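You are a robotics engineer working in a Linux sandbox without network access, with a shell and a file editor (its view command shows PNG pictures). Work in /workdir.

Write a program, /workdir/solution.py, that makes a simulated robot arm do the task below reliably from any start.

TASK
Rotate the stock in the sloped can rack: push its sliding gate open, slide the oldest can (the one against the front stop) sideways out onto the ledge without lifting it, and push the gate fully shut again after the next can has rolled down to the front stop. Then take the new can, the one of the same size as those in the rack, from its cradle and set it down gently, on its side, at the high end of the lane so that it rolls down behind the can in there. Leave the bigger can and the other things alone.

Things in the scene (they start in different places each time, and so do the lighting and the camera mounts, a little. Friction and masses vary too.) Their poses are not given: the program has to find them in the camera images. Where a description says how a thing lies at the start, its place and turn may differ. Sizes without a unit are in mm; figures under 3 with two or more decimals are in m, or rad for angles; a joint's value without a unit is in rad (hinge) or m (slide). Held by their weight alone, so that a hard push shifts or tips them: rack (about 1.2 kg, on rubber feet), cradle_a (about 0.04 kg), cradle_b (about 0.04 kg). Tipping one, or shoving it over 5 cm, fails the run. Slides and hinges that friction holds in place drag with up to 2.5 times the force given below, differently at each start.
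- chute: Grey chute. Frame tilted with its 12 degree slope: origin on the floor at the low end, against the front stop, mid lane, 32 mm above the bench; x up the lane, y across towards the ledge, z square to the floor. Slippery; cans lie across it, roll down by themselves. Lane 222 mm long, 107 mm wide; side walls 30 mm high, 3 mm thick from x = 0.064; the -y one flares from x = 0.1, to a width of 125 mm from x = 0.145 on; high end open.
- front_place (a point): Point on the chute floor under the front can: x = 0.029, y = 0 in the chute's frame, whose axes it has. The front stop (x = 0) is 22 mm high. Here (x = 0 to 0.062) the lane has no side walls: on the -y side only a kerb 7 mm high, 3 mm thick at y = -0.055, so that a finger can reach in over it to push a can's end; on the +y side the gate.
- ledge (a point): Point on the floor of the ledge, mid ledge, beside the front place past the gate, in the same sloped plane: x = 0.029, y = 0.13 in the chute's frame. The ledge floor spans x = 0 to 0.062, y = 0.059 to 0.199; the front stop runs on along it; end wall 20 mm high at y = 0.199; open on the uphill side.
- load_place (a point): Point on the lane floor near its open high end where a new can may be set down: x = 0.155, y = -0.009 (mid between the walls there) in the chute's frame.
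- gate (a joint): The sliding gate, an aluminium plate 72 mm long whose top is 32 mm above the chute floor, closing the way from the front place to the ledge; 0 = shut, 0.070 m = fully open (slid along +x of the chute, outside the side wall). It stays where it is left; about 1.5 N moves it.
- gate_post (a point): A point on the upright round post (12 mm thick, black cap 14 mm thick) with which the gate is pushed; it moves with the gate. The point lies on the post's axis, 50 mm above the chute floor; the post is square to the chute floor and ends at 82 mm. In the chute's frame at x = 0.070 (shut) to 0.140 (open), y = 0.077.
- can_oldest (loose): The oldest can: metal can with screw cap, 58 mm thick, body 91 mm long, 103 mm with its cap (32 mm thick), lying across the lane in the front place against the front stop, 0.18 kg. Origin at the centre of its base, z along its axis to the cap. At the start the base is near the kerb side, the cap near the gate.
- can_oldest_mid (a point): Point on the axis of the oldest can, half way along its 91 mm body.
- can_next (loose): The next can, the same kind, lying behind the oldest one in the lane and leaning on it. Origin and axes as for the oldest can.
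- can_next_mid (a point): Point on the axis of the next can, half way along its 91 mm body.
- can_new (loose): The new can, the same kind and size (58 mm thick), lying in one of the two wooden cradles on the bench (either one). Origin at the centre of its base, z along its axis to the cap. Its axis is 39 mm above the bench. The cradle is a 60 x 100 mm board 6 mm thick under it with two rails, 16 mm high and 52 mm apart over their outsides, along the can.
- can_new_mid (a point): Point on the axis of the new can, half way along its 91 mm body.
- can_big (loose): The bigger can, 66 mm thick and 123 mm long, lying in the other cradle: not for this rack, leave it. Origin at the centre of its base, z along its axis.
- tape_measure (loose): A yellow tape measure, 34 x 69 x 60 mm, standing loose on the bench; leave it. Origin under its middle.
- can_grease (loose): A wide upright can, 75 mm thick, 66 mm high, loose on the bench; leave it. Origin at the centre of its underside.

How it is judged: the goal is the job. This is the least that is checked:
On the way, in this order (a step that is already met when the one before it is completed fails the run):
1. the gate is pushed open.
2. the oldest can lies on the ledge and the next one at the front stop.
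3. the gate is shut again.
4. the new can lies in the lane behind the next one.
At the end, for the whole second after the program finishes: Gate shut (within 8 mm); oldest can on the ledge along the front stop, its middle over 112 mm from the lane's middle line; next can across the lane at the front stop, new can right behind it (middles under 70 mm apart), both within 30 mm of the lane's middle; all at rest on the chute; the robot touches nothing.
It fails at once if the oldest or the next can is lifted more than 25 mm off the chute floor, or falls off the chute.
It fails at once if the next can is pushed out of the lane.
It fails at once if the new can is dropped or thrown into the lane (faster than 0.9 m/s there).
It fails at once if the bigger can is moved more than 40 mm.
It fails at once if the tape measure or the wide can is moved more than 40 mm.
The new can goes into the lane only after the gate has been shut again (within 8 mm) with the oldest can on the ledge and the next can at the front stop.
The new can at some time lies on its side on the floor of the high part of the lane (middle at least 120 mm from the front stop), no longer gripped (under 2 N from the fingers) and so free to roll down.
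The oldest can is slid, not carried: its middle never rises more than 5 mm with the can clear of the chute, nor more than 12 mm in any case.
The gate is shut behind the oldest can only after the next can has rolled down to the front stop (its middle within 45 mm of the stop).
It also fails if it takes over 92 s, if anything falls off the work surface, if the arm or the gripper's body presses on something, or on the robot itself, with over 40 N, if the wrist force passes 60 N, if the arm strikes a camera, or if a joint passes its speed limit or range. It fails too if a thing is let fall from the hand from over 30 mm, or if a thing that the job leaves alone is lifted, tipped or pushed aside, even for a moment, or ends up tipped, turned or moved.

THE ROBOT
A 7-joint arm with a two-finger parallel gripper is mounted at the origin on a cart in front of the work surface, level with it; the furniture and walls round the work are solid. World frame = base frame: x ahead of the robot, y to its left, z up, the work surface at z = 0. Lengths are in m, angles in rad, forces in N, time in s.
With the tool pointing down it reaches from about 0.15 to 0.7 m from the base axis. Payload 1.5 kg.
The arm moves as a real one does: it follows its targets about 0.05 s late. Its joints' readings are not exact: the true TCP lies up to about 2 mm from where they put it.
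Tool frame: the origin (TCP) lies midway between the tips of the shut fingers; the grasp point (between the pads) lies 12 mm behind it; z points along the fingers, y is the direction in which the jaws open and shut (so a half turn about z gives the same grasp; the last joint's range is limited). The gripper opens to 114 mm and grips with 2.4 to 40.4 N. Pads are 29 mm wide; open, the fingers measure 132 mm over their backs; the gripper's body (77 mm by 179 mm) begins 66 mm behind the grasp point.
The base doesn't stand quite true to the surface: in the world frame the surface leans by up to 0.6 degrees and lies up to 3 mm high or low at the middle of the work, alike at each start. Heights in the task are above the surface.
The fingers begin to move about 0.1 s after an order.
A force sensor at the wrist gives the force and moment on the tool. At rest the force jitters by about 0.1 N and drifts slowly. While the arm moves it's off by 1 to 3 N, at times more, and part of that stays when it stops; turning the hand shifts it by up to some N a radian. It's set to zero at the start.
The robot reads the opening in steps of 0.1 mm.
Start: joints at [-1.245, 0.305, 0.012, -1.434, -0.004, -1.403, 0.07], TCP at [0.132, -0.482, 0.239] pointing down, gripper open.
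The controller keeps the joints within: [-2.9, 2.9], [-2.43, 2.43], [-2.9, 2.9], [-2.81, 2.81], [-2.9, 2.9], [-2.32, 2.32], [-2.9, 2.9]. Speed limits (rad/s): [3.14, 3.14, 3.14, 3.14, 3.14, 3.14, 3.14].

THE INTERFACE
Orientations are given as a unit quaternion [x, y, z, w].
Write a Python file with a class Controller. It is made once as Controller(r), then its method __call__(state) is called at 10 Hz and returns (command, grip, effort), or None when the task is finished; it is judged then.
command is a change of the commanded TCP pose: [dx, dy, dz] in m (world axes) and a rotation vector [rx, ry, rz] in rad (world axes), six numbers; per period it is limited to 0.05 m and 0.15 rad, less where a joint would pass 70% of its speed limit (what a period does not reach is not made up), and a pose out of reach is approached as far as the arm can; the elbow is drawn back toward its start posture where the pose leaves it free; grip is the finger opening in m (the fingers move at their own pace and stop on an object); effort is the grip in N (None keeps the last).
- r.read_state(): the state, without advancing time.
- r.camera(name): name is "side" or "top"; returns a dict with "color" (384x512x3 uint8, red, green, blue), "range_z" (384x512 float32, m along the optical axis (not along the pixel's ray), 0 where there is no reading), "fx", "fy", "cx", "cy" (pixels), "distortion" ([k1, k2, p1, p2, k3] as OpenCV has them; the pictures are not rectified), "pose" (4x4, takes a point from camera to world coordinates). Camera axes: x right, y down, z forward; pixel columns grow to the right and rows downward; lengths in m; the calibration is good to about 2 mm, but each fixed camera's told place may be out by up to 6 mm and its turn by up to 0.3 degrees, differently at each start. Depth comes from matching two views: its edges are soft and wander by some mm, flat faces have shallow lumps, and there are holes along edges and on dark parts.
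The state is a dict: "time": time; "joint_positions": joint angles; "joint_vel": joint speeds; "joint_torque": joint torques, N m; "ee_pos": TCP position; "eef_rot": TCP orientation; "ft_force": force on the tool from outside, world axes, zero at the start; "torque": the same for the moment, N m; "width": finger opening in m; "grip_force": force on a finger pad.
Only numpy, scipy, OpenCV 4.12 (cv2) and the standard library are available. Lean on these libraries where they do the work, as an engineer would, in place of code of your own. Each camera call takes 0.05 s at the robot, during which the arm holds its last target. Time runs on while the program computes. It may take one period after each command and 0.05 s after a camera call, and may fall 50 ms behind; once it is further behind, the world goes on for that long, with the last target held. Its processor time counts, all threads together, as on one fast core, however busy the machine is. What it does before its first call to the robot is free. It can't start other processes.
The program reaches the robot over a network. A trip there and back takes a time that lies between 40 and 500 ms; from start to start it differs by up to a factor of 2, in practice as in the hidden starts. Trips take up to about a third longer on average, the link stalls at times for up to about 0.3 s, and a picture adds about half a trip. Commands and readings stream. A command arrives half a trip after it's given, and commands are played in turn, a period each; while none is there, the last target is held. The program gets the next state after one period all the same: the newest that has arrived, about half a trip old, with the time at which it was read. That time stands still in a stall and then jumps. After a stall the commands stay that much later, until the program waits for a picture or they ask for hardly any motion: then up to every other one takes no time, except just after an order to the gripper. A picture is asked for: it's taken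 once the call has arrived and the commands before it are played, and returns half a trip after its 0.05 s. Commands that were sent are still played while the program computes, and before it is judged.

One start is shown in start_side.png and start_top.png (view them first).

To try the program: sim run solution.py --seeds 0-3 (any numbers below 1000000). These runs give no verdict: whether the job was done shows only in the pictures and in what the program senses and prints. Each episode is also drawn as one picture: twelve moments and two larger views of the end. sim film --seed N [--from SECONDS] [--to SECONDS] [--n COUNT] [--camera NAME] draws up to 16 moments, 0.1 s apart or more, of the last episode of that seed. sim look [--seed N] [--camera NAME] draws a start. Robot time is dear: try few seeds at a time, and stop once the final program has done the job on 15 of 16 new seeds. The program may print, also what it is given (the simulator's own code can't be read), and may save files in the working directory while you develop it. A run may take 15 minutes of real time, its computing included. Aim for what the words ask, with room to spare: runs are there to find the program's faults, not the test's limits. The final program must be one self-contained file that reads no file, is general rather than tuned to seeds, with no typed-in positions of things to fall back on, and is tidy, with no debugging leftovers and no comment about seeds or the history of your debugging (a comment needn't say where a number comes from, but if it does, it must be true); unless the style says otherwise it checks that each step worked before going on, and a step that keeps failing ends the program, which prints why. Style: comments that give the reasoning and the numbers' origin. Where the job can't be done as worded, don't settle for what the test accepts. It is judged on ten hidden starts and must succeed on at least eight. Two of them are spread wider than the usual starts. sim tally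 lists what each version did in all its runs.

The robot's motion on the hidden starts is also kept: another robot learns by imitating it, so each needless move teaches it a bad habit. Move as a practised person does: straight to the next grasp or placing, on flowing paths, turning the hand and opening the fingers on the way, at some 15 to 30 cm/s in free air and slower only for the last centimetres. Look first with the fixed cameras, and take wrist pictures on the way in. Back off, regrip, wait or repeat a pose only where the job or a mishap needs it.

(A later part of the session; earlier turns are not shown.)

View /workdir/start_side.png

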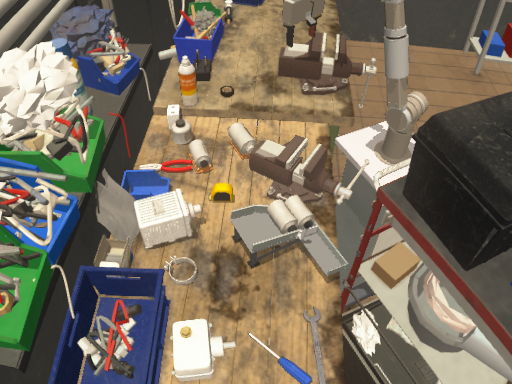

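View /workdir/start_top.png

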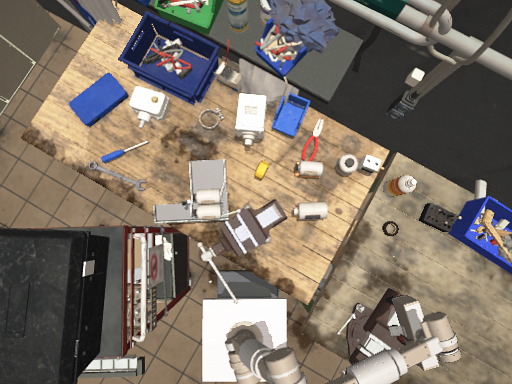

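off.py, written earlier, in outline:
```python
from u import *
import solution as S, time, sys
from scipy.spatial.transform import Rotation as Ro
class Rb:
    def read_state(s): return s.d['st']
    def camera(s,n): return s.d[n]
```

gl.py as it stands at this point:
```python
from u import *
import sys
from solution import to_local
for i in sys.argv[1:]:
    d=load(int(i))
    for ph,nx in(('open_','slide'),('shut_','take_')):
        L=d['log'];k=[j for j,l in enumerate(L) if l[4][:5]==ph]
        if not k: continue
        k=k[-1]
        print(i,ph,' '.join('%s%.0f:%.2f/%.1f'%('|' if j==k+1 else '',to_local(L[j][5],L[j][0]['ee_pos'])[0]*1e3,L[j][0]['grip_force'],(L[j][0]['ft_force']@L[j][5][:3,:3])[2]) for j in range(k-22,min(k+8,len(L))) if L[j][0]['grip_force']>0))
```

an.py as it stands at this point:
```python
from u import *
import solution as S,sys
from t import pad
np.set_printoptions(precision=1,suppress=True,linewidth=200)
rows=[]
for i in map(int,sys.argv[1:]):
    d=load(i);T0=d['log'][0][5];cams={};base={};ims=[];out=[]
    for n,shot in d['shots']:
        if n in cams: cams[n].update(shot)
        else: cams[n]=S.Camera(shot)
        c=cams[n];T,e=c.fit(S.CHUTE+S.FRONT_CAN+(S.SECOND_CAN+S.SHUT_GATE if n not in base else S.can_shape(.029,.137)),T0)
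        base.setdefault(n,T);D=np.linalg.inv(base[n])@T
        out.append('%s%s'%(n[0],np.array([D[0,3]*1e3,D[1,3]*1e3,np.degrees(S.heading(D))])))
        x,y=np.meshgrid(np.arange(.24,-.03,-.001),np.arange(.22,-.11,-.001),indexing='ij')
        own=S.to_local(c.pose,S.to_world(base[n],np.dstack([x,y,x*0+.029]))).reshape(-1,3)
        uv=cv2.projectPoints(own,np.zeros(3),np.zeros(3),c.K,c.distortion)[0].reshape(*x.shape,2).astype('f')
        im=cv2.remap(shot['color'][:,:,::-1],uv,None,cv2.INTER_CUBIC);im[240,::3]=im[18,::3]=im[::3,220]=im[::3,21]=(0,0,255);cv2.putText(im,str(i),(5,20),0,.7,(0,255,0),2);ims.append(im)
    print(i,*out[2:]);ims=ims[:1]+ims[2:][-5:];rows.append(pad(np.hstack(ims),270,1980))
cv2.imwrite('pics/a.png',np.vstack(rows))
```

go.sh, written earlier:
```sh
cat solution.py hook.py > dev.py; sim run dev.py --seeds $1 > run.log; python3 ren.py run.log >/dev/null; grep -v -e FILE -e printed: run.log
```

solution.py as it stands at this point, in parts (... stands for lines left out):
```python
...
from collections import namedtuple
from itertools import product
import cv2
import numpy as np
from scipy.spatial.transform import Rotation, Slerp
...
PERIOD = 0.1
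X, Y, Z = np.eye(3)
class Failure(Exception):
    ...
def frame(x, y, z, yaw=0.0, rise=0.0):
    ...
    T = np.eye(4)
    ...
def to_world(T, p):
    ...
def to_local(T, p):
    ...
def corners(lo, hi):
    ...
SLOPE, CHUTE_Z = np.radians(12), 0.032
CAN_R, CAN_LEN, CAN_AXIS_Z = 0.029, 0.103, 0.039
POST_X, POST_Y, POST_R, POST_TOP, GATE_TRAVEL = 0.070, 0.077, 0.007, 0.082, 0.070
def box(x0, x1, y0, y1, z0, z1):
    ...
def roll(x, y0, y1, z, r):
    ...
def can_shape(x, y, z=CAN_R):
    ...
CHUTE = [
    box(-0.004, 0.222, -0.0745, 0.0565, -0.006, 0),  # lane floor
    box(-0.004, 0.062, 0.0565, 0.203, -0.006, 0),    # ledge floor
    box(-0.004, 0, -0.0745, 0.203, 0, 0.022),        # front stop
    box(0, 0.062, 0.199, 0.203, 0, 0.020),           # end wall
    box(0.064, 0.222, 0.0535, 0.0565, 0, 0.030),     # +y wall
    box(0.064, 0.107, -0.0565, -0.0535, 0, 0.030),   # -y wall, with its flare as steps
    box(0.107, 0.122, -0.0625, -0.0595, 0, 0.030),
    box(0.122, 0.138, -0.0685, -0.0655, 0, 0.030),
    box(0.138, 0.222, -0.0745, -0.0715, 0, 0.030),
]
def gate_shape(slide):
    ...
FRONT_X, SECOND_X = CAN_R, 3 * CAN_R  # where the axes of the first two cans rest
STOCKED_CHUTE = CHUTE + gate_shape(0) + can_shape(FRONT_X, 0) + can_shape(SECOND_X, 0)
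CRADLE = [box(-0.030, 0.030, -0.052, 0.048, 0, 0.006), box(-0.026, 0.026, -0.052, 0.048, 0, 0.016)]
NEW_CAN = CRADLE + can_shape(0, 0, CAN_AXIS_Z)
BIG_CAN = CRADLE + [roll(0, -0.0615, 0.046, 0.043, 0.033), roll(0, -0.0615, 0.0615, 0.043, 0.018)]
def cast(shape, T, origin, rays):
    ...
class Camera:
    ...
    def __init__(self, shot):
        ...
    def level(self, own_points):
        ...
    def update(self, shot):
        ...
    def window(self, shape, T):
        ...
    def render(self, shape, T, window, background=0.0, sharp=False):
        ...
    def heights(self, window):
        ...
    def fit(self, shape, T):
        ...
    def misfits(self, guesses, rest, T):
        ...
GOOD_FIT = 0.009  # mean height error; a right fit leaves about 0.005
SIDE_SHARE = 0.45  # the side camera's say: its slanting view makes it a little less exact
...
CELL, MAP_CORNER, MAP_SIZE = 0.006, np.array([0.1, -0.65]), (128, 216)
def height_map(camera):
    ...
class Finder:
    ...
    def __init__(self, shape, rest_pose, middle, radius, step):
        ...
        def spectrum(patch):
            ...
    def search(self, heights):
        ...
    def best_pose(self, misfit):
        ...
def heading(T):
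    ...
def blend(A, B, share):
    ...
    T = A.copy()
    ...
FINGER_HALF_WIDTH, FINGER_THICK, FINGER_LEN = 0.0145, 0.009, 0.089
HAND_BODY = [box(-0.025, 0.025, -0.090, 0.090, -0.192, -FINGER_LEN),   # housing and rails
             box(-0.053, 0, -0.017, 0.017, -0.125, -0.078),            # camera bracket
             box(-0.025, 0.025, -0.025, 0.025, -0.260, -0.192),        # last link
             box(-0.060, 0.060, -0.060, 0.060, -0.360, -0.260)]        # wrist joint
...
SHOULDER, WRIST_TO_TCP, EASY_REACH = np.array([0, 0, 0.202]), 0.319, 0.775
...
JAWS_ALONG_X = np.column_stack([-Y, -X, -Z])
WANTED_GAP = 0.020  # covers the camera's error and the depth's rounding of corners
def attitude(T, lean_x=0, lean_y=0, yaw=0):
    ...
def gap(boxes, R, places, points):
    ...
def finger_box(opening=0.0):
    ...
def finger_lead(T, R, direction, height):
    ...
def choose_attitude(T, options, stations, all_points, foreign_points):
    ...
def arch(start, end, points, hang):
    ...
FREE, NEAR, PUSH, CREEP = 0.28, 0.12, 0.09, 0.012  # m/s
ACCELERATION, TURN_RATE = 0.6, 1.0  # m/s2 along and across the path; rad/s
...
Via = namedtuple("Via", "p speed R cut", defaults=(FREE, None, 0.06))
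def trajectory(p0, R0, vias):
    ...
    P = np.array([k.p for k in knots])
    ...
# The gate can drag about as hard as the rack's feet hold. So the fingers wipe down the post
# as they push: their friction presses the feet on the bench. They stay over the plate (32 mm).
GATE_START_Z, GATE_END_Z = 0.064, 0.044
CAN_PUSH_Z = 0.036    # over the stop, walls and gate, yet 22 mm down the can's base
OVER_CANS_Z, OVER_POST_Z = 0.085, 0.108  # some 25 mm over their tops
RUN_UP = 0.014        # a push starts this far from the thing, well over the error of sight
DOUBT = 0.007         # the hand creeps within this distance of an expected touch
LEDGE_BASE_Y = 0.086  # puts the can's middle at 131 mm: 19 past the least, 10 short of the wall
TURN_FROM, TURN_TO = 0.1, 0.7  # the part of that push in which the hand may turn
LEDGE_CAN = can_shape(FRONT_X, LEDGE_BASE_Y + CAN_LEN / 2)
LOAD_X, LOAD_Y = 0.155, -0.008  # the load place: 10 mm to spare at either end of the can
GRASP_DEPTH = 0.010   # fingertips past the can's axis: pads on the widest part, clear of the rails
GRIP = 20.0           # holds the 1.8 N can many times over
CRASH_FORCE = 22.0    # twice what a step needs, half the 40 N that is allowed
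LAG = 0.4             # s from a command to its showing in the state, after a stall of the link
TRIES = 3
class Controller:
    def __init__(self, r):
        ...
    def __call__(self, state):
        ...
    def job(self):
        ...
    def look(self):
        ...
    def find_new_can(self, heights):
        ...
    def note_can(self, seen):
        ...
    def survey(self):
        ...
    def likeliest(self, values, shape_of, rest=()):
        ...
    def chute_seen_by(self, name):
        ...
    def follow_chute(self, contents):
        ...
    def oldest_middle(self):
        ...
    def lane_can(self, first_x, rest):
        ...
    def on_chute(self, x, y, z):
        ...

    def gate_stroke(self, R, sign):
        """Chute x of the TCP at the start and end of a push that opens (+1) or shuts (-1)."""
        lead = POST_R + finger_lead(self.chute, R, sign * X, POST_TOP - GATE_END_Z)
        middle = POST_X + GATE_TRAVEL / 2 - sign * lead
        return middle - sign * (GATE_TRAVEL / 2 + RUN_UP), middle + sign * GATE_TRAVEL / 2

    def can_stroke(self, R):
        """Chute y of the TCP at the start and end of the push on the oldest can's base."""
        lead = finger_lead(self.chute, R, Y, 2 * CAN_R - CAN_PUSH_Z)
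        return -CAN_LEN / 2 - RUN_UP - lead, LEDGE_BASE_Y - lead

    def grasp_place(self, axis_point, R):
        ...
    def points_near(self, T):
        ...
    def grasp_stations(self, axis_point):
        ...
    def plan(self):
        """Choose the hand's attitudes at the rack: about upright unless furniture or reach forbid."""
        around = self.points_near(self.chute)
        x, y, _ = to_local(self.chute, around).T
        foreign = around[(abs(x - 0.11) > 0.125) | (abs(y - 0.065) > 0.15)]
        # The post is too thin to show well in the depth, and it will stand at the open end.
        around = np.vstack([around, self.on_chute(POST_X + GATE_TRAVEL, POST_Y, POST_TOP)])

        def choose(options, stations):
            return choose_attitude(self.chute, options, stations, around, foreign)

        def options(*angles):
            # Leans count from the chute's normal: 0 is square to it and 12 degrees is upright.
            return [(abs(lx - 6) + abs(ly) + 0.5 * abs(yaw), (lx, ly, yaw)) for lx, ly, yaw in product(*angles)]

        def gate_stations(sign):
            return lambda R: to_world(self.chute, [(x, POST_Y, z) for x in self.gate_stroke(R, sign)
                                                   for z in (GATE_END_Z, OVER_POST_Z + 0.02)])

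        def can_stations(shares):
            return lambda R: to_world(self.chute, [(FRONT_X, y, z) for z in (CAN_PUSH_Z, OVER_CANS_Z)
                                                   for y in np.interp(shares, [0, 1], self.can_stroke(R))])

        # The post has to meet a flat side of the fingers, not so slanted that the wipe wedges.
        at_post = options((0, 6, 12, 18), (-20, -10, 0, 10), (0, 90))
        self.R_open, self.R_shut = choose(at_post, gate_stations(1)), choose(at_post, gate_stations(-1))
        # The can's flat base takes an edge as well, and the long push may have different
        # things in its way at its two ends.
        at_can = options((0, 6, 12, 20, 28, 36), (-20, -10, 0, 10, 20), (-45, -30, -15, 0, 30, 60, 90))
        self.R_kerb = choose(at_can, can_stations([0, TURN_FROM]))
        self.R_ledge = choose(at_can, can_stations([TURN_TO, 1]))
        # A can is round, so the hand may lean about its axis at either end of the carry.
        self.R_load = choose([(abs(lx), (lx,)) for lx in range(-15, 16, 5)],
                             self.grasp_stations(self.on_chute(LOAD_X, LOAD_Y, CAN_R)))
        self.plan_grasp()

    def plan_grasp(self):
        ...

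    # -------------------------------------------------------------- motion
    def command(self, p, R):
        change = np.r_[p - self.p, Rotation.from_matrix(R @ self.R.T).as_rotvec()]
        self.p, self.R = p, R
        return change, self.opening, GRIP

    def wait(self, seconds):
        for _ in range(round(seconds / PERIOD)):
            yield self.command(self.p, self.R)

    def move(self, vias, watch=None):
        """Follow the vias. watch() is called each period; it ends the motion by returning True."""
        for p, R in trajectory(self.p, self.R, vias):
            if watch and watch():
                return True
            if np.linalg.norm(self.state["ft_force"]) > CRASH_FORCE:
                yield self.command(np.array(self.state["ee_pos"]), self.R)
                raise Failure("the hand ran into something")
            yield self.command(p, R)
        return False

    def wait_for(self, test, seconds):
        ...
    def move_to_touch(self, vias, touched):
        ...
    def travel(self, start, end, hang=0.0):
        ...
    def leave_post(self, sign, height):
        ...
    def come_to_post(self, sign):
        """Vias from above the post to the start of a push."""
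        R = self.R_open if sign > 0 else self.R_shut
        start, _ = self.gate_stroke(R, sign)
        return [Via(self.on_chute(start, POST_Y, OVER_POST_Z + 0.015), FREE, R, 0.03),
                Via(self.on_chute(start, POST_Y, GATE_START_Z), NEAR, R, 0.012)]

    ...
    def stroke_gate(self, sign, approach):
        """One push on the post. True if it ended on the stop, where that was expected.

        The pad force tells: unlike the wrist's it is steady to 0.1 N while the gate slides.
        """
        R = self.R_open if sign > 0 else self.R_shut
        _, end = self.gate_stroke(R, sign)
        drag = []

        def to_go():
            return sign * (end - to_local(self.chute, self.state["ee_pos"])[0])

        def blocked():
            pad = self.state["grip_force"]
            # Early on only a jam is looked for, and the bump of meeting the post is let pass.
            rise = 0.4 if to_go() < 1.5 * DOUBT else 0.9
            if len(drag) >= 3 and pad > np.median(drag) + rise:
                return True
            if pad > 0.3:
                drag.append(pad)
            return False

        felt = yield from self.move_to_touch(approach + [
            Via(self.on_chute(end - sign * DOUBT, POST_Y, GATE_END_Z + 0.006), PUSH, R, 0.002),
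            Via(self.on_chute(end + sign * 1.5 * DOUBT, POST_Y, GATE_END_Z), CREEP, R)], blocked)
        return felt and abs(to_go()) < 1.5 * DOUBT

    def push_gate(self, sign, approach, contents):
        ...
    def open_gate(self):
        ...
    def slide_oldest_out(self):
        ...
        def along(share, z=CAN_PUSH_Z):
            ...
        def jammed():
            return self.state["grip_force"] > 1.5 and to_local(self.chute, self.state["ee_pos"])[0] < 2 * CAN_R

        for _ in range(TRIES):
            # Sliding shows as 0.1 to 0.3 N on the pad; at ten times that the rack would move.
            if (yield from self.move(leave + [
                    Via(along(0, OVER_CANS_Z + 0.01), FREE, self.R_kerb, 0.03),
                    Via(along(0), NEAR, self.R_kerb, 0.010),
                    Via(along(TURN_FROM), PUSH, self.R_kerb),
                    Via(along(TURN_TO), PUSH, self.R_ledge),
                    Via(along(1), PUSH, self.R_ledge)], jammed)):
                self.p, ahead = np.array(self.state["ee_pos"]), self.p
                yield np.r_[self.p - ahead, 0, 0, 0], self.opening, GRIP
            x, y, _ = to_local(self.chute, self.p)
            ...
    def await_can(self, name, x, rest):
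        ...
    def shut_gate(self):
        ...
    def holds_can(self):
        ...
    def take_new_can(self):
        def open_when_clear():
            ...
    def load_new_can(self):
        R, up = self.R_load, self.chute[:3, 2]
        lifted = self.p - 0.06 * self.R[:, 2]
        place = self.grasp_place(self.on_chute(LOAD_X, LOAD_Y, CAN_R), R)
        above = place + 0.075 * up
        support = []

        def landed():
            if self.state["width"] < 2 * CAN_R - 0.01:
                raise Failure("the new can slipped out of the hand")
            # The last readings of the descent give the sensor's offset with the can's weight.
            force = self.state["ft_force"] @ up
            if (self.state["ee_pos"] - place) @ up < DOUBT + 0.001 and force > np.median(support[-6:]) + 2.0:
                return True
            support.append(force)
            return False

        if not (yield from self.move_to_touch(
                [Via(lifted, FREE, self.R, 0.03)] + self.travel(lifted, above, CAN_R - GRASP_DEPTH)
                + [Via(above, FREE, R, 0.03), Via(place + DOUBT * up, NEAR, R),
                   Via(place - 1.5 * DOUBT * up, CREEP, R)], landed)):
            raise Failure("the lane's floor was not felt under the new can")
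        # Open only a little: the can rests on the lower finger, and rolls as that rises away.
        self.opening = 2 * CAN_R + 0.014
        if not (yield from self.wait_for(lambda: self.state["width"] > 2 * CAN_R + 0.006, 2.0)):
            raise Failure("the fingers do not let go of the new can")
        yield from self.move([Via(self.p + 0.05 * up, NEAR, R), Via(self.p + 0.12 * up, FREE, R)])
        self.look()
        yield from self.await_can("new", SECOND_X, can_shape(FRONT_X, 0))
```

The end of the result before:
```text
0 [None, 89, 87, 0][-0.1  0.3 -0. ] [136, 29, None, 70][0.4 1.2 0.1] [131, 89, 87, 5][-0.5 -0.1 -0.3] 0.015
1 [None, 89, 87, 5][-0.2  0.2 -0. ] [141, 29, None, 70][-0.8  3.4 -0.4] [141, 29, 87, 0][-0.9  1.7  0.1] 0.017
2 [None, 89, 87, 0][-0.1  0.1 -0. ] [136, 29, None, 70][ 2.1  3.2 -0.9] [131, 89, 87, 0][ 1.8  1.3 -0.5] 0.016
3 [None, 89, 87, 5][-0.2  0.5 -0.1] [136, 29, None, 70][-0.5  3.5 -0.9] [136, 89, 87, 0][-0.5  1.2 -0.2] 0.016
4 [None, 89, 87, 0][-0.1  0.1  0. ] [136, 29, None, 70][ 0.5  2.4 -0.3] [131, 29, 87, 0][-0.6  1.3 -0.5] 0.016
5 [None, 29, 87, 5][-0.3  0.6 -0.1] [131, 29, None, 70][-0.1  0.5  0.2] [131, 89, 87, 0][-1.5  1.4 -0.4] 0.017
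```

```bash
cd /workdir; python3 - <<'E'
s=open('solution.py').read()
def rep(a,b):
    global s
    assert s.count(a)==1,(s.count(a),a); s=s.replace(a,b)
rep('''                self.p, ahead = np.array(self.state["ee_pos"]), self.p
                yield np.r_[self.p - ahead, 0, 0, 0], self.opening, GRIP
''','''                yield self.stop_pressing()
''')
rep('''                yield self.command(np.array(self.state["ee_pos"]), self.R)
''','''                yield self.stop_pressing()
''')
rep('''    def wait(self, seconds):''','''    def stop_pressing(self):
        """The command that takes the target back to where the hand really is."""
        return self.command(np.array(self.state["ee_pos"]), self.R)

    def wait(self, seconds):''')
rep("0.086  # puts the can's middle at 131 mm: 19 past the least, 10 short of the wall","0.082  # puts the can's middle at 127 mm, half way from the least (112) to the wall")
rep('''FREE, R)])
        self.look()
        yield from self.await_can("new"''','''FREE, R)])
        yield from self.wait(0.5)  # for it to roll down and come to rest
        self.look()
        yield from self.await_can("new"''')
open('solution.py','w').write(s)
E
cat > wide.py <<'E'
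from off import *
import copy
def once(tag):
    st=dict(rb.d['st']);c.p=st['ee_pos'].copy();c.R=Ro.from_quat(st['eef_rot']).as_matrix();c.state=st
    t=time.process_time()
    try: c.plan()
    except S.Failure as e: print(tag,c.chute[:2,3]*1e3,'FAIL',e);return
    t=time.process_time()-t
    c.look=lambda:None;c.oldest_middle=lambda:.13;c.lane_can=lambda x,r:x;c.follow_chute=lambda *a:0;out=[]
    def mtt(v,tt):
        yield from c.move(v);return True
    c.move_to_touch=mtt;c.holds_can=lambda:True
    def pg(sign,app,cont):
        yield from c.stroke_gate(sign,app)
    c.push_gate=pg
    x,y,_=S.to_local(c.chute,c.points).T;m=(abs(x-.11)>.125)|(abs(y-.065)>.15);x,y,_=S.to_local(c.can,c.points).T;fo=c.points[m&~((abs(x)<.04)&(abs(y)<.065))]
    vm=0;rm=0
    for step in(c.open_gate,c.slide_oldest_out,c.shut_gate,c.take_new_can,c.load_new_can):
        g=[]
        for cmd in step():
            st['ee_pos']=c.p;g.append(min(S.gap(S.HAND_BODY,c.R,c.p[None],c.points),S.gap([S.finger_box(c.opening)],c.R,c.p[None],fo)))
            vm=max(vm,np.linalg.norm(cmd[0][3:]));rm=max(rm,np.linalg.norm(c.p-.319*c.R[:,2]-S.SHOULDER))
        out.append('%.0f@%d/%d'%(min(g)*1e3,np.argmin(g),len(g)))
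    print(tag,c.chute[:2,3]*1e3,'%.0f'%np.degrees(S.heading(c.chute)),*[ang(c.chute,R) for R in(c.R_open,c.R_kerb,c.R_ledge,c.R_shut,c.R_load)],ang(c.can,c.R_take),'|',*out,'rot %.2f reach %.3f t %.2f'%(vm,rm,t));del c.look
rng=np.random.default_rng(0)
for rep in range(3):
  for i in range(16):
    rb.d=load(i);c.cameras={};c.survey()
    if rep:
        x,y,z=S.to_local(c.chute,c.points).T;own=(abs(x-.11)<.125)&(y>-.085)&(y<.215)&(c.points[:,2]<.15)
        x,y,z=S.to_local(c.can,c.points).T;oc=(abs(x)<.04)&(abs(y)<.065)
        while 1:
            T=S.frame(rng.uniform(.43,.55),rng.uniform(.08,.28),.032,np.radians(rng.uniform(-13,13)),S.SLOPE)
            o=c.points[~own&~oc];x,y,z=S.to_local(T,o).T
            if not((abs(x-.11)<.125)&(y>-.085)&((y<.07)|((y<.21)&(x<.07)))).any() and T[0,3]-.43>(T[1,3]-.17)*.4: break
        c.points[own]=S.to_world(T,S.to_local(c.chute,c.points[own]));c.chute=T
        while 1:
            T=S.frame(rng.uniform(.38,.73),rng.uniform(-.35,-.1),0,np.radians(rng.uniform(-40,40)))
            x,y,z=S.to_local(T,c.points[~oc]).T
            if not((abs(x)<.06)&(abs(y)<.07)).any(): break
        c.points[oc]=S.to_world(T,S.to_local(c.can,c.points[oc]));c.can=T
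    once('%d.%d'%(rep,i))
E
python3 wide.py
```

```text
0.0 [513.9 111.8] -3 (6 0 0) (20 0 -15) (6 0 0) (6 0 0) (0 0 0) (0 0 0) | 40@0/61 17@22/56 40@0/26 33@31/32 29@43/60 rot 0.08 reach 0.729 t 0.01
0.1 [513.9 252. ] 5 (6 -20 0) (6 0 0) (6 -10 0) (6 0 0) (0 0 0) (0 0 0) | 21@34/68 20@41/56 37@25/26 32@40/41 34@51/68 rot 0.08 reach 0.758 t 0.01
0.2 [469.3 171.4] 3 (6 -10 0) (12 0 -30) (12 0 0) (6 0 0) (0 0 0) (0 0 0) | 40@39/65 24@18/57 34@25/26 35@37/38 35@47/64 rot 0.10 reach 0.689 t 0.01
0.3 [474.8 191. ] 0 (6 -10 0) (12 0 -15) (6 -10 0) (6 0 0) (0 0 0) (0 0 0) | 33@34/66 23@17/56 29@25/26 19@37/38 35@48/65 rot 0.08 reach 0.703 t 0.01
0.4 [500.4 147.6] -0 (6 0 0) (20 0 0) (6 0 0) (6 0 0) (0 0 0) (0 0 0) | 40@0/62 18@22/56 40@0/26 26@15/33 30@44/61 rot 0.05 reach 0.710 t 0.00
0.5 [516.6 217.9] -6 (12 0 0) (6 0 0) (12 0 0) (6 0 0) (0 0 0) (0 0 0) | 22@34/65 30@41/56 40@0/26 32@38/39 31@48/65 rot 0.03 reach 0.750 t 0.00
0.6 [493.6 217.5] -3 (6 -20 0) (6 0 0) (12 0 0) (6 0 0) (0 0 0) (0 0 0) | 34@33/67 21@41/56 40@0/26 22@36/37 33@47/64 rot 0.08 reach 0.736 t 0.01
0.7 [495.6 193.3] 1 (6 -10 0) (6 0 -15) (6 0 0) (6 0 0) (0 0 0) (0 0 0) | 40@33/63 18@42/56 40@0/26 32@38/39 34@48/65 rot 0.07 reach 0.721 t 0.00
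0.8 [443.8 163.5] -6 (6 -10 0) (36 0 0) (12 0 0) (6 0 0) (0 0 0) (0 0 0) | 34@39/65 14@19/56 36@25/26 33@5/34 34@45/62 rot 0.10 reach 0.723 t 0.04
0.9 [503.8 218.1] -1 (12 -10 0) (6 0 0) (12 0 0) (6 0 0) (0 0 0) (0 0 0) | 21@34/67 23@40/56 39@25/26 23@36/37 33@47/64 rot 0.05 reach 0.738 t 0.00
0.10 [493.7 143.8] 6 (6 0 0) (20 0 0) (6 0 0) (6 0 0) (0 0 0) (0 0 0) | 37@35/62 13@23/56 40@0/26 33@36/37 34@47/64 rot 0.05 reach 0.699 t 0.01
0.11 [533.1 107.7] 1 (6 0 0) (6 0 -30) (6 0 0) (6 0 0) (0 0 0) (0 0 0) | 40@0/62 21@20/56 40@0/26 35@28/29 32@40/57 rot 0.10 reach 0.746 t 0.00
0.12 [448.2 182.1] -6 (12 -10 0) (28 0 -15) (6 -10 0) (12 0 0) (0 0 0) (0 0 0) | 33@34/65 20@15/56 40@0/26 33@33/34 33@44/61 rot 0.10 reach 0.710 t 0.02
0.13 [507.9 235.6] -2 (6 -20 0) (6 0 0) (12 -10 0) (6 0 0) (0 0 0) (0 0 0) | 26@34/68 32@36/56 40@0/26 36@36/37 30@47/64 rot 0.08 reach 0.749 t 0.01
0.14 [494.7 173.6] 4 (6 0 0) (20 0 0) (6 0 0) (6 0 0) (0 0 0) (0 0 0) | 31@33/63 24@19/56 40@0/26 28@33/35 29@45/62 rot 0.05 reach 0.711 t 0.00
0.15 [511.8 199.8] 3 (12 0 0) (6 0 0) (6 0 0) (6 0 0) (0 0 0) (0 0 0) | 26@32/64 19@39/56 40@0/26 16@34/35 35@46/63 rot 0.02 reach 0.736 t 0.00
1.0 [542.2 243.2] -13 (6 0 0) (6 0 0) (6 0 0) (0 0 0) (0 0 0) (0 0 0) | 25@33/66 37@40/56 40@0/26 26@35/36 29@46/63 rot 0.03 reach 0.755 t 0.00
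1.1 [501.3 147.6] -3 (6 0 0) (28 0 0) (6 0 0) (6 0 0) (0 0 0) (0 0 0) | 40@0/62 31@23/56 40@0/26 32@36/37 34@47/64 rot 0.09 reach 0.712 t 0.01
1.2 [525.6 126.1] -12 (6 0 0) (20 0 0) (6 0 0) (6 0 0) (0 0 0) (0 0 0) | 40@0/62 23@21/56 40@0/26 35@35/36 35@45/62 rot 0.05 reach 0.730 t 0.00
1.3 [543.3 105.4] 9 (6 0 0) (20 0 0) (6 0 0) (6 0 0) (0 0 0) (0 0 0) | 40@0/62 27@19/56 40@0/26 35@34/35 35@47/64 rot 0.05 reach 0.727 t 0.00
1.4 [549.4 143.2] -8 (6 0 0) (6 0 0) (6 0 0) (6 0 0) (0 0 0) (0 0 0) | 40@0/63 24@19/56 40@0/26 27@30/31 28@0/59 rot 0.04 reach 0.755 t 0.00
1.5 [547.4 198. ] -5 (6 0 0) (6 0 0) (6 0 0) (6 0 0) (0 0 0) (0 0 0) | 40@0/65 40@17/56 40@0/26 28@37/38 29@0/66 rot 0.03 reach 0.769 t 0.00
1.6 [506.1 179.3] -9 (6 0 0) (6 0 -15) (6 0 0) (6 0 0) (0 0 0) (0 0 0) | 29@32/63 24@18/56 40@0/26 34@36/37 33@46/63 rot 0.06 reach 0.728 t 0.00
1.7 [537.6 196.7] -12 (6 0 0) (6 0 0) (6 0 0) (6 0 0) (0 0 0) (0 0 0) | 40@0/64 40@0/56 40@0/26 29@17/38 34@48/65 rot 0.02 reach 0.761 t 0.00
1.8 [513.5 145.6] -8 (6 0 0) (6 0 -30) (6 0 0) (6 0 0) (0 0 0) (0 0 0) | 40@0/62 21@18/56 40@0/26 34@33/34 34@45/62 rot 0.10 reach 0.724 t 0.00
1.9 [543.2 119.9] 0 (6 0 0) (6 0 -15) (6 0 0) (6 0 0) (0 0 0) (0 0 0) | 40@0/62 22@21/56 40@0/26 33@36/37 33@48/65 rot 0.06 reach 0.739 t 0.00
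1.10 [524.7 191.4] -7 (6 0 0) (6 0 0) (6 0 0) (6 0 0) (0 0 0) (0 0 0) | 38@34/64 23@18/56 40@0/26 33@37/38 34@48/65 rot 0.02 reach 0.748 t 0.00
1.11 [519.8  97.3] -2 (6 0 0) (12 0 -45) (6 0 0) (6 0 0) (0 0 0) (0 0 0) | 40@0/61 21@29/58 40@0/26 35@33/34 32@45/62 rot 0.10 reach 0.714 t 0.01
1.12 [523.1 246.1] -6 (12 0 0) (6 0 0) (12 0 0) (6 0 0) (0 0 0) (10 0 0) | 20@33/66 31@41/56 40@0/26 23@34/35 29@0/62 rot 0.05 reach 0.766 t 0.00
1.13 [538.  169.6] -2 (6 0 0) (6 0 0) (6 0 0) (6 0 0) (0 0 0) (0 0 0) | 40@0/63 21@17/56 40@0/26 14@32/33 30@44/61 rot 0.03 reach 0.750 t 0.00
1.14 [541.2 163.4] -3 (6 0 0) (6 0 0) (6 0 0) (6 0 0) (0 0 0) (0 0 0) | 40@0/63 22@18/56 40@0/26 33@36/37 29@47/64 rot 0.05 reach 0.751 t 0.00
1.15 [520.  112.8] 5 (6 0 0) (12 0 -30) (6 0 0) (6 0 0) (0 0 0) (0 0 0) | 40@0/61 21@20/56 40@0/26 36@28/29 35@40/57 rot 0.10 reach 0.724 t 0.01
2.0 [546.5  94.3] 7 (6 0 0) (20 0 0) (6 0 0) (6 0 0) (0 0 0) (0 0 0) | 40@0/61 22@19/56 40@0/26 33@29/30 29@42/59 rot 0.06 reach 0.738 t 0.00
2.1 [543.1 240.4] -10 (6 0 0) (6 0 0) (6 0 0) (0 0 0) (0 0 0) (0 0 0) | 28@33/66 40@0/56 40@0/26 32@38/39 34@49/66 rot 0.04 reach 0.754 t 0.00
2.2 [532.5 106.6] 0 (6 0 0) (12 0 -30) (6 0 0) (6 0 0) (0 0 0) (0 0 0) | 40@0/62 26@21/56 40@0/26 35@36/37 35@48/65 rot 0.10 reach 0.726 t 0.01
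2.3 [542.9 150.4] -2 (6 0 0) (12 0 0) (6 0 0) (6 0 0) (0 0 0) (0 0 0) | 40@0/63 29@20/56 40@0/26 31@16/36 35@47/64 rot 0.02 reach 0.748 t 0.00
2.4 [504.5 118.8] 5 (6 0 0) (20 0 -15) (6 0 0) (6 0 0) (0 0 0) (0 0 0) | 40@0/61 15@27/56 40@0/26 32@14/35 30@46/63 rot 0.08 reach 0.701 t 0.01
2.5 [530.1 232.8] -7 (12 0 0) (6 0 0) (6 0 0) (6 0 0) (0 0 0) (0 0 0) | 27@33/65 21@40/56 40@0/26 32@38/39 31@50/67 rot 0.02 reach 0.767 t 0.00
2.6 [539.1 139.2] -2 (6 0 0) (12 0 0) (6 0 0) (6 0 0) (0 0 0) (0 0 0) | 40@0/63 25@18/56 40@0/26 34@36/37 33@47/64 rot 0.02 reach 0.742 t 0.00
2.7 [505.2  95.4] 7 (6 0 0) (12 0 -45) (12 0 0) (6 0 0) (0 0 0) (-10 0 0) | 40@0/61 12@28/58 40@0/26 20@33/34 27@0/62 rot 0.10 reach 0.693 t 0.01
2.8 [532.  138.3] -6 (6 0 0) (20 0 0) (6 0 0) (6 0 0) (0 0 0) (0 0 0) | 40@0/63 35@20/56 40@0/26 34@31/32 34@43/60 rot 0.06 reach 0.737 t 0.00
2.9 [535.3 180.8] -3 (6 0 0) (6 0 0) (6 0 0) (6 0 0) (0 0 0) (0 0 0) | 40@0/64 23@18/56 40@0/26 33@38/39 33@49/66 rot 0.02 reach 0.752 t 0.00
2.10 [541.5 240. ] -3 (6 0 0) (6 0 0) (6 0 0) (0 0 0) (0 0 0) (0 0 0) | 21@34/66 29@40/56 40@0/26 33@39/40 34@49/66 rot 0.04 reach 0.750 t 0.00
2.11 [519.3 120.2] -11 (6 0 0) (20 0 0) (6 0 0) (6 0 0) (0 0 0) (0 0 0) | 40@0/62 21@19/56 40@0/26 35@36/37 32@47/64 rot 0.05 reach 0.723 t 0.01
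2.12 [501.3 187.8] -13 (6 0 0) (6 0 0) (6 0 0) (6 0 0) (0 0 0) (0 0 0) | 25@32/64 20@18/56 40@0/26 12@37/39 33@48/65 rot 0.02 reach 0.727 t 0.00
2.13 [503.2  96.4] 4 (6 0 0) (36 0 0) (6 0 -15) (6 0 0) (0 0 0) (0 0 0) | 40@0/62 6@27/56 40@0/26 30@25/34 30@44/61 rot 0.10 reach 0.760 t 0.02
2.14 [538.7 220.6] -8 (6 0 0) (6 0 0) (6 0 0) (6 0 0) (0 0 0) (0 0 0) | 35@34/65 37@40/56 40@0/26 33@37/38 29@48/65 rot 0.05 reach 0.770 t 0.00
2.15 [528.1 129.2] 9 (6 0 0) (12 0 -15) (6 0 0) (6 0 0) (0 0 0) (0 0 0) | 40@0/62 24@18/56 40@0/26 21@30/31 35@42/59 rot 0.06 reach 0.721 t 0.00
```

```bash
cd /workdir; python3 - <<'E'
s=open('solution.py').read()
def rep(a,b):
    global s
    assert s.count(a)==1,(s.count(a),a); s=s.replace(a,b)
rep('''    def can_stroke(self, R):''','''    def at_post(self, R, x, z):
        """The TCP's place at chute x and z that centres the fingers on the post's cap, however they lean."""
        _, dy, dz = R[:, 2] @ self.chute[:3, :3]
        return self.on_chute(x, POST_Y + (z - (POST_TOP - 0.01)) * dy / dz, z)

    def can_stroke(self, R):''')
rep('''to_world(self.chute, [(x, POST_Y, z) for x in self.gate_stroke(R, sign)
                                                   for z in (GATE_END_Z, OVER_POST_Z + 0.02)])''','''np.array([self.at_post(R, x, z) for x in self.gate_stroke(R, sign)
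                                       for z in (GATE_END_Z, OVER_POST_Z + 0.015)])''')
rep("self.on_chute(start, POST_Y, OVER_POST_Z + 0.015)","self.at_post(R, start, OVER_POST_Z + 0.015)")
rep("self.on_chute(start, POST_Y, GATE_START_Z)","self.at_post(R, start, GATE_START_Z)")
rep("self.on_chute(end - sign * DOUBT, POST_Y, GATE_END_Z + 0.006)","self.at_post(R, end - sign * DOUBT, GATE_END_Z + 0.006)")
rep("self.on_chute(end + sign * 1.5 * DOUBT, POST_Y, GATE_END_Z)","self.at_post(R, end + sign * 1.5 * DOUBT, GATE_END_Z)")
s=s.replace("at_post = options","for_post = options").replace("choose(at_post","choose(for_post").replace("at_can","for_can")
open('solution.py','w').write(s)
E
cat > rel.py <<'E'

_B2=Controller
class Controller(_B2):
    def wait_for(s,test,sec):
        if sec==2.0:
            o=s.opening;s.opening=0.0;s.robot.camera('top');s.robot.camera('side');s.opening=o
        return (yield from super().wait_for(test,sec))
E
sed -i 's/cat solution.py hook.py/cat solution.py hook.py $2/' go.sh
bash go.sh 6-13 rel.py; python3 gl.py 6 8 12 13;  python3 an.py 6 7 8 9 10 11 12 13 >/dev/null
```

View /workdir/pics/a.png

```text
seed 6: ran (26.93 s, 0.06 s of it while the program computed)
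  peaks (forces smoothed over 0.04 s; joint_speed as a share of its limit): {'wrist_N': 12.75, 'joint_speed': 0.27}
    numpy/_core/fromnumeric.py:3860: RuntimeWarning: Mean of empty slice.
      return _methods._mean(a, axis=axis, dtype=dtype,
    numpy/_core/_methods.py:144: RuntimeWarning: invalid value encountered in scalar divide
      ret = ret.dtype.type(ret / rcount)
    Stock rotated.
seed 7: ran (26.67 s, 0.06 s of it while the program computed)
  peaks (forces smoothed over 0.04 s; joint_speed as a share of its limit): {'wrist_N': 11.41, 'joint_speed': 0.38}
    numpy/_core/fromnumeric.py:3860: RuntimeWarning: Mean of empty slice.
      return _methods._mean(a, axis=axis, dtype=dtype,
    numpy/_core/_methods.py:144: RuntimeWarning: invalid value encountered in scalar divide
      ret = ret.dtype.type(ret / rcount)
    Stock rotated.
seed 8: ran (25.81 s, 0.11 s of it while the program computed)
  peaks (forces smoothed over 0.04 s; joint_speed as a share of its limit): {'wrist_N': 14.44, 'joint_speed': 0.41}
    numpy/_core/fromnumeric.py:3860: RuntimeWarning: Mean of empty slice.
      return _methods._mean(a, axis=axis, dtype=dtype,
    numpy/_core/_methods.py:144: RuntimeWarning: invalid value encountered in scalar divide
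      ret = ret.dtype.type(ret / rcount)
    Stock rotated.
seed 9: ran (26.67 s, 0.07 s of it while the program computed)
  peaks (forces smoothed over 0.04 s; joint_speed as a share of its limit): {'wrist_N': 10.22, 'joint_speed': 0.27}
    numpy/_core/fromnumeric.py:3860: RuntimeWarning: Mean of empty slice.
      return _methods._mean(a, axis=axis, dtype=dtype,
    numpy/_core/_methods.py:144: RuntimeWarning: invalid value encountered in scalar divide
      ret = ret.dtype.type(ret / rcount)
    Stock rotated.
seed 10: ran (26.37 s, 0.06 s of it while the program computed)
  peaks (forces smoothed over 0.04 s; joint_speed as a share of its limit): {'wrist_N': 9.85, 'joint_speed': 0.35}
    numpy/_core/fromnumeric.py:3860: RuntimeWarning: Mean of empty slice.
      return _methods._mean(a, axis=axis, dtype=dtype,
    numpy/_core/_methods.py:144: RuntimeWarning: invalid value encountered in scalar divide
      ret = ret.dtype.type(ret / rcount)
    Stock rotated.
seed 11: ran (24.82 s, 0.06 s of it while the program computed)
  peaks (forces smoothed over 0.04 s; joint_speed as a share of its limit): {'wrist_N': 13.53, 'joint_speed': 0.34}
    numpy/_core/fromnumeric.py:3860: RuntimeWarning: Mean of empty slice.
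      return _methods._mean(a, axis=axis, dtype=dtype,
    numpy/_core/_methods.py:144: RuntimeWarning: invalid value encountered in scalar divide
      ret = ret.dtype.type(ret / rcount)
    Stock rotated.
seed 12: ran (25.65 s, 0.06 s of it while the program computed)
  peaks (forces smoothed over 0.04 s; joint_speed as a share of its limit): {'wrist_N': 11.05, 'joint_speed': 0.45}
    numpy/_core/fromnumeric.py:3860: RuntimeWarning: Mean of empty slice.
      return _methods._mean(a, axis=axis, dtype=dtype,
    numpy/_core/_methods.py:144: RuntimeWarning: invalid value encountered in scalar divide
      ret = ret.dtype.type(ret / rcount)
    Stock rotated.
seed 13: ran (27.08 s, 0.05 s of it while the program computed)
  peaks (forces smoothed over 0.04 s; joint_speed as a share of its limit): {'wrist_N': 9.83, 'joint_speed': 0.34}
    numpy/_core/fromnumeric.py:3860: RuntimeWarning: Mean of empty slice.
      return _methods._mean(a, axis=axis, dtype=dtype,
    numpy/_core/_methods.py:144: RuntimeWarning: invalid value encountered in scalar divide
      ret = ret.dtype.type(ret / rcount)
    Stock rotated.
seed 6 drawn, picture: /workdir/pics/film_33_6.png
seed 7 drawn, picture: /workdir/pics/film_33_7.png
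seed 8 drawn, picture: /workdir/pics/film_33_8.png
seed 9 drawn, picture: /workdir/pics/film_33_9.png
seed 10 drawn, picture: /workdir/pics/film_33_10.png
seed 11 drawn, picture: /workdir/pics/film_33_11.png
seed 12 drawn, picture: /workdir/pics/film_33_12.png
seed 13 drawn, picture: /workdir/pics/film_33_13.png
8 run
6 open_ 51:2.53/5.8 61:2.40/5.0 69:2.46/5.6 79:2.46/5.4 88:2.46/5.2 96:2.45/6.6 103:2.42/6.3 106:2.33/5.8 107:2.33/5.7 109:2.42/6.2 110:2.42/6.0 111:2.38/6.0 113:2.39/6.2 114:2.35/6.0 115:2.38/6.2 |116:2.99/7.0 116:3.86/8.4 116:4.71/10.0 116:4.54/11.7 115:0.20/0.8
6 shut_ 154:1.61/0.8 145:1.40/1.7 137:1.47/2.6 128:1.48/2.2 119:1.49/2.4 112:1.51/2.8 102:1.49/2.4 96:1.46/2.4 93:1.46/2.4 91:1.44/2.8 90:1.44/2.4 88:1.44/2.7 86:1.44/2.7 85:1.44/2.4 |85:2.15/2.9 85:2.81/2.5 85:2.65/-2.0 84:0.60/-0.9 84:0.60/-0.9
8 open_ 55:1.76/3.7 64:1.75/4.2 74:1.74/3.2 83:1.73/4.5 92:1.73/4.6 100:1.72/4.2 109:1.58/3.4 111:1.62/3.6 112:1.67/4.0 113:1.65/4.2 114:1.64/3.5 115:1.66/4.2 117:1.66/4.1 117:1.94/4.7 |118:2.98/7.2 118:3.83/9.0 118:4.64/10.8 118:4.75/11.4 117:2.22/4.7
8 shut_ 151:1.16/1.9 143:1.07/2.8 134:1.13/1.9 125:1.15/2.5 116:1.17/2.9 106:1.17/2.2 96:1.09/2.0 91:1.04/2.4 90:1.10/2.2 89:1.09/2.0 88:1.10/2.4 87:1.09/2.4 85:1.09/2.6 84:1.09/2.2 83:1.09/2.5 82:1.23/2.6 |82:1.57/3.1 82:2.32/3.5 82:2.31/0.0 82:0.20/-0.8
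12 open_ 57:2.42/5.6 68:1.92/4.0 79:2.22/4.6 87:2.23/4.8 96:2.23/5.3 105:2.08/5.0 108:2.08/4.9 108:2.23/5.7 109:2.15/5.2 110:2.12/4.5 111:2.23/5.7 113:2.19/5.7 114:2.18/5.4 115:2.20/5.8 116:2.15/5.9 117:2.18/5.6 118:2.18/5.5 |119:2.95/7.2 119:3.75/8.7 119:3.93/9.5 118:0.82/2.4
12 shut_ 157:1.18/1.7 151:1.38/3.0 143:1.36/3.6 134:1.23/1.6 130:1.48/3.0 120:1.34/2.4 112:1.35/2.2 103:1.35/2.4 95:1.28/2.3 91:1.24/2.3 90:1.27/3.1 89:1.28/3.1 88:1.66/3.5 |88:1.79/3.5 88:2.69/4.2 88:2.91/2.4 87:1.13/-2.2
13 open_ 49:0.20/-0.6 54:2.13/4.6 64:2.04/4.0 73:2.06/4.4 81:2.07/4.2 90:2.07/4.3 99:2.07/5.4 104:2.06/5.0 106:1.99/4.4 108:1.93/4.3 109:1.96/4.7 111:2.04/5.3 112:1.94/4.3 113:1.98/4.8 |113:3.02/6.8 113:3.96/8.9 113:3.14/7.2
13 shut_ 152:0.75/0.6 145:1.19/1.9 136:1.23/2.3 127:1.14/3.1 120:1.26/3.2 111:1.25/2.0 102:1.27/2.4 95:1.23/1.9 92:1.15/1.5 92:1.19/1.2 92:1.19/1.2 88:1.14/0.3 87:1.17/0.7 86:1.16/1.0 85:1.17/1.5 84:1.17/1.9 83:1.18/1.3 |82:1.63/2.1 82:2.31/2.5 82:3.12/2.6 82:2.93/-1.5 81:0.61/-1.2
Traceback (most recent call last):
  File "/workdir/an.py", line 11, in <module>
    c=cams[n];T,e=c.fit(S.CHUTE+S.FRONT_CAN+(S.SECOND_CAN+S.SHUT_GATE if n not in base else S.can_shape(.029,.137)),T0)
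                                ^^^^^^^^^^^
AttributeError: module 'solution' has no attribute 'FRONT_CAN'. Did you mean: 'FRONT_X'?
```

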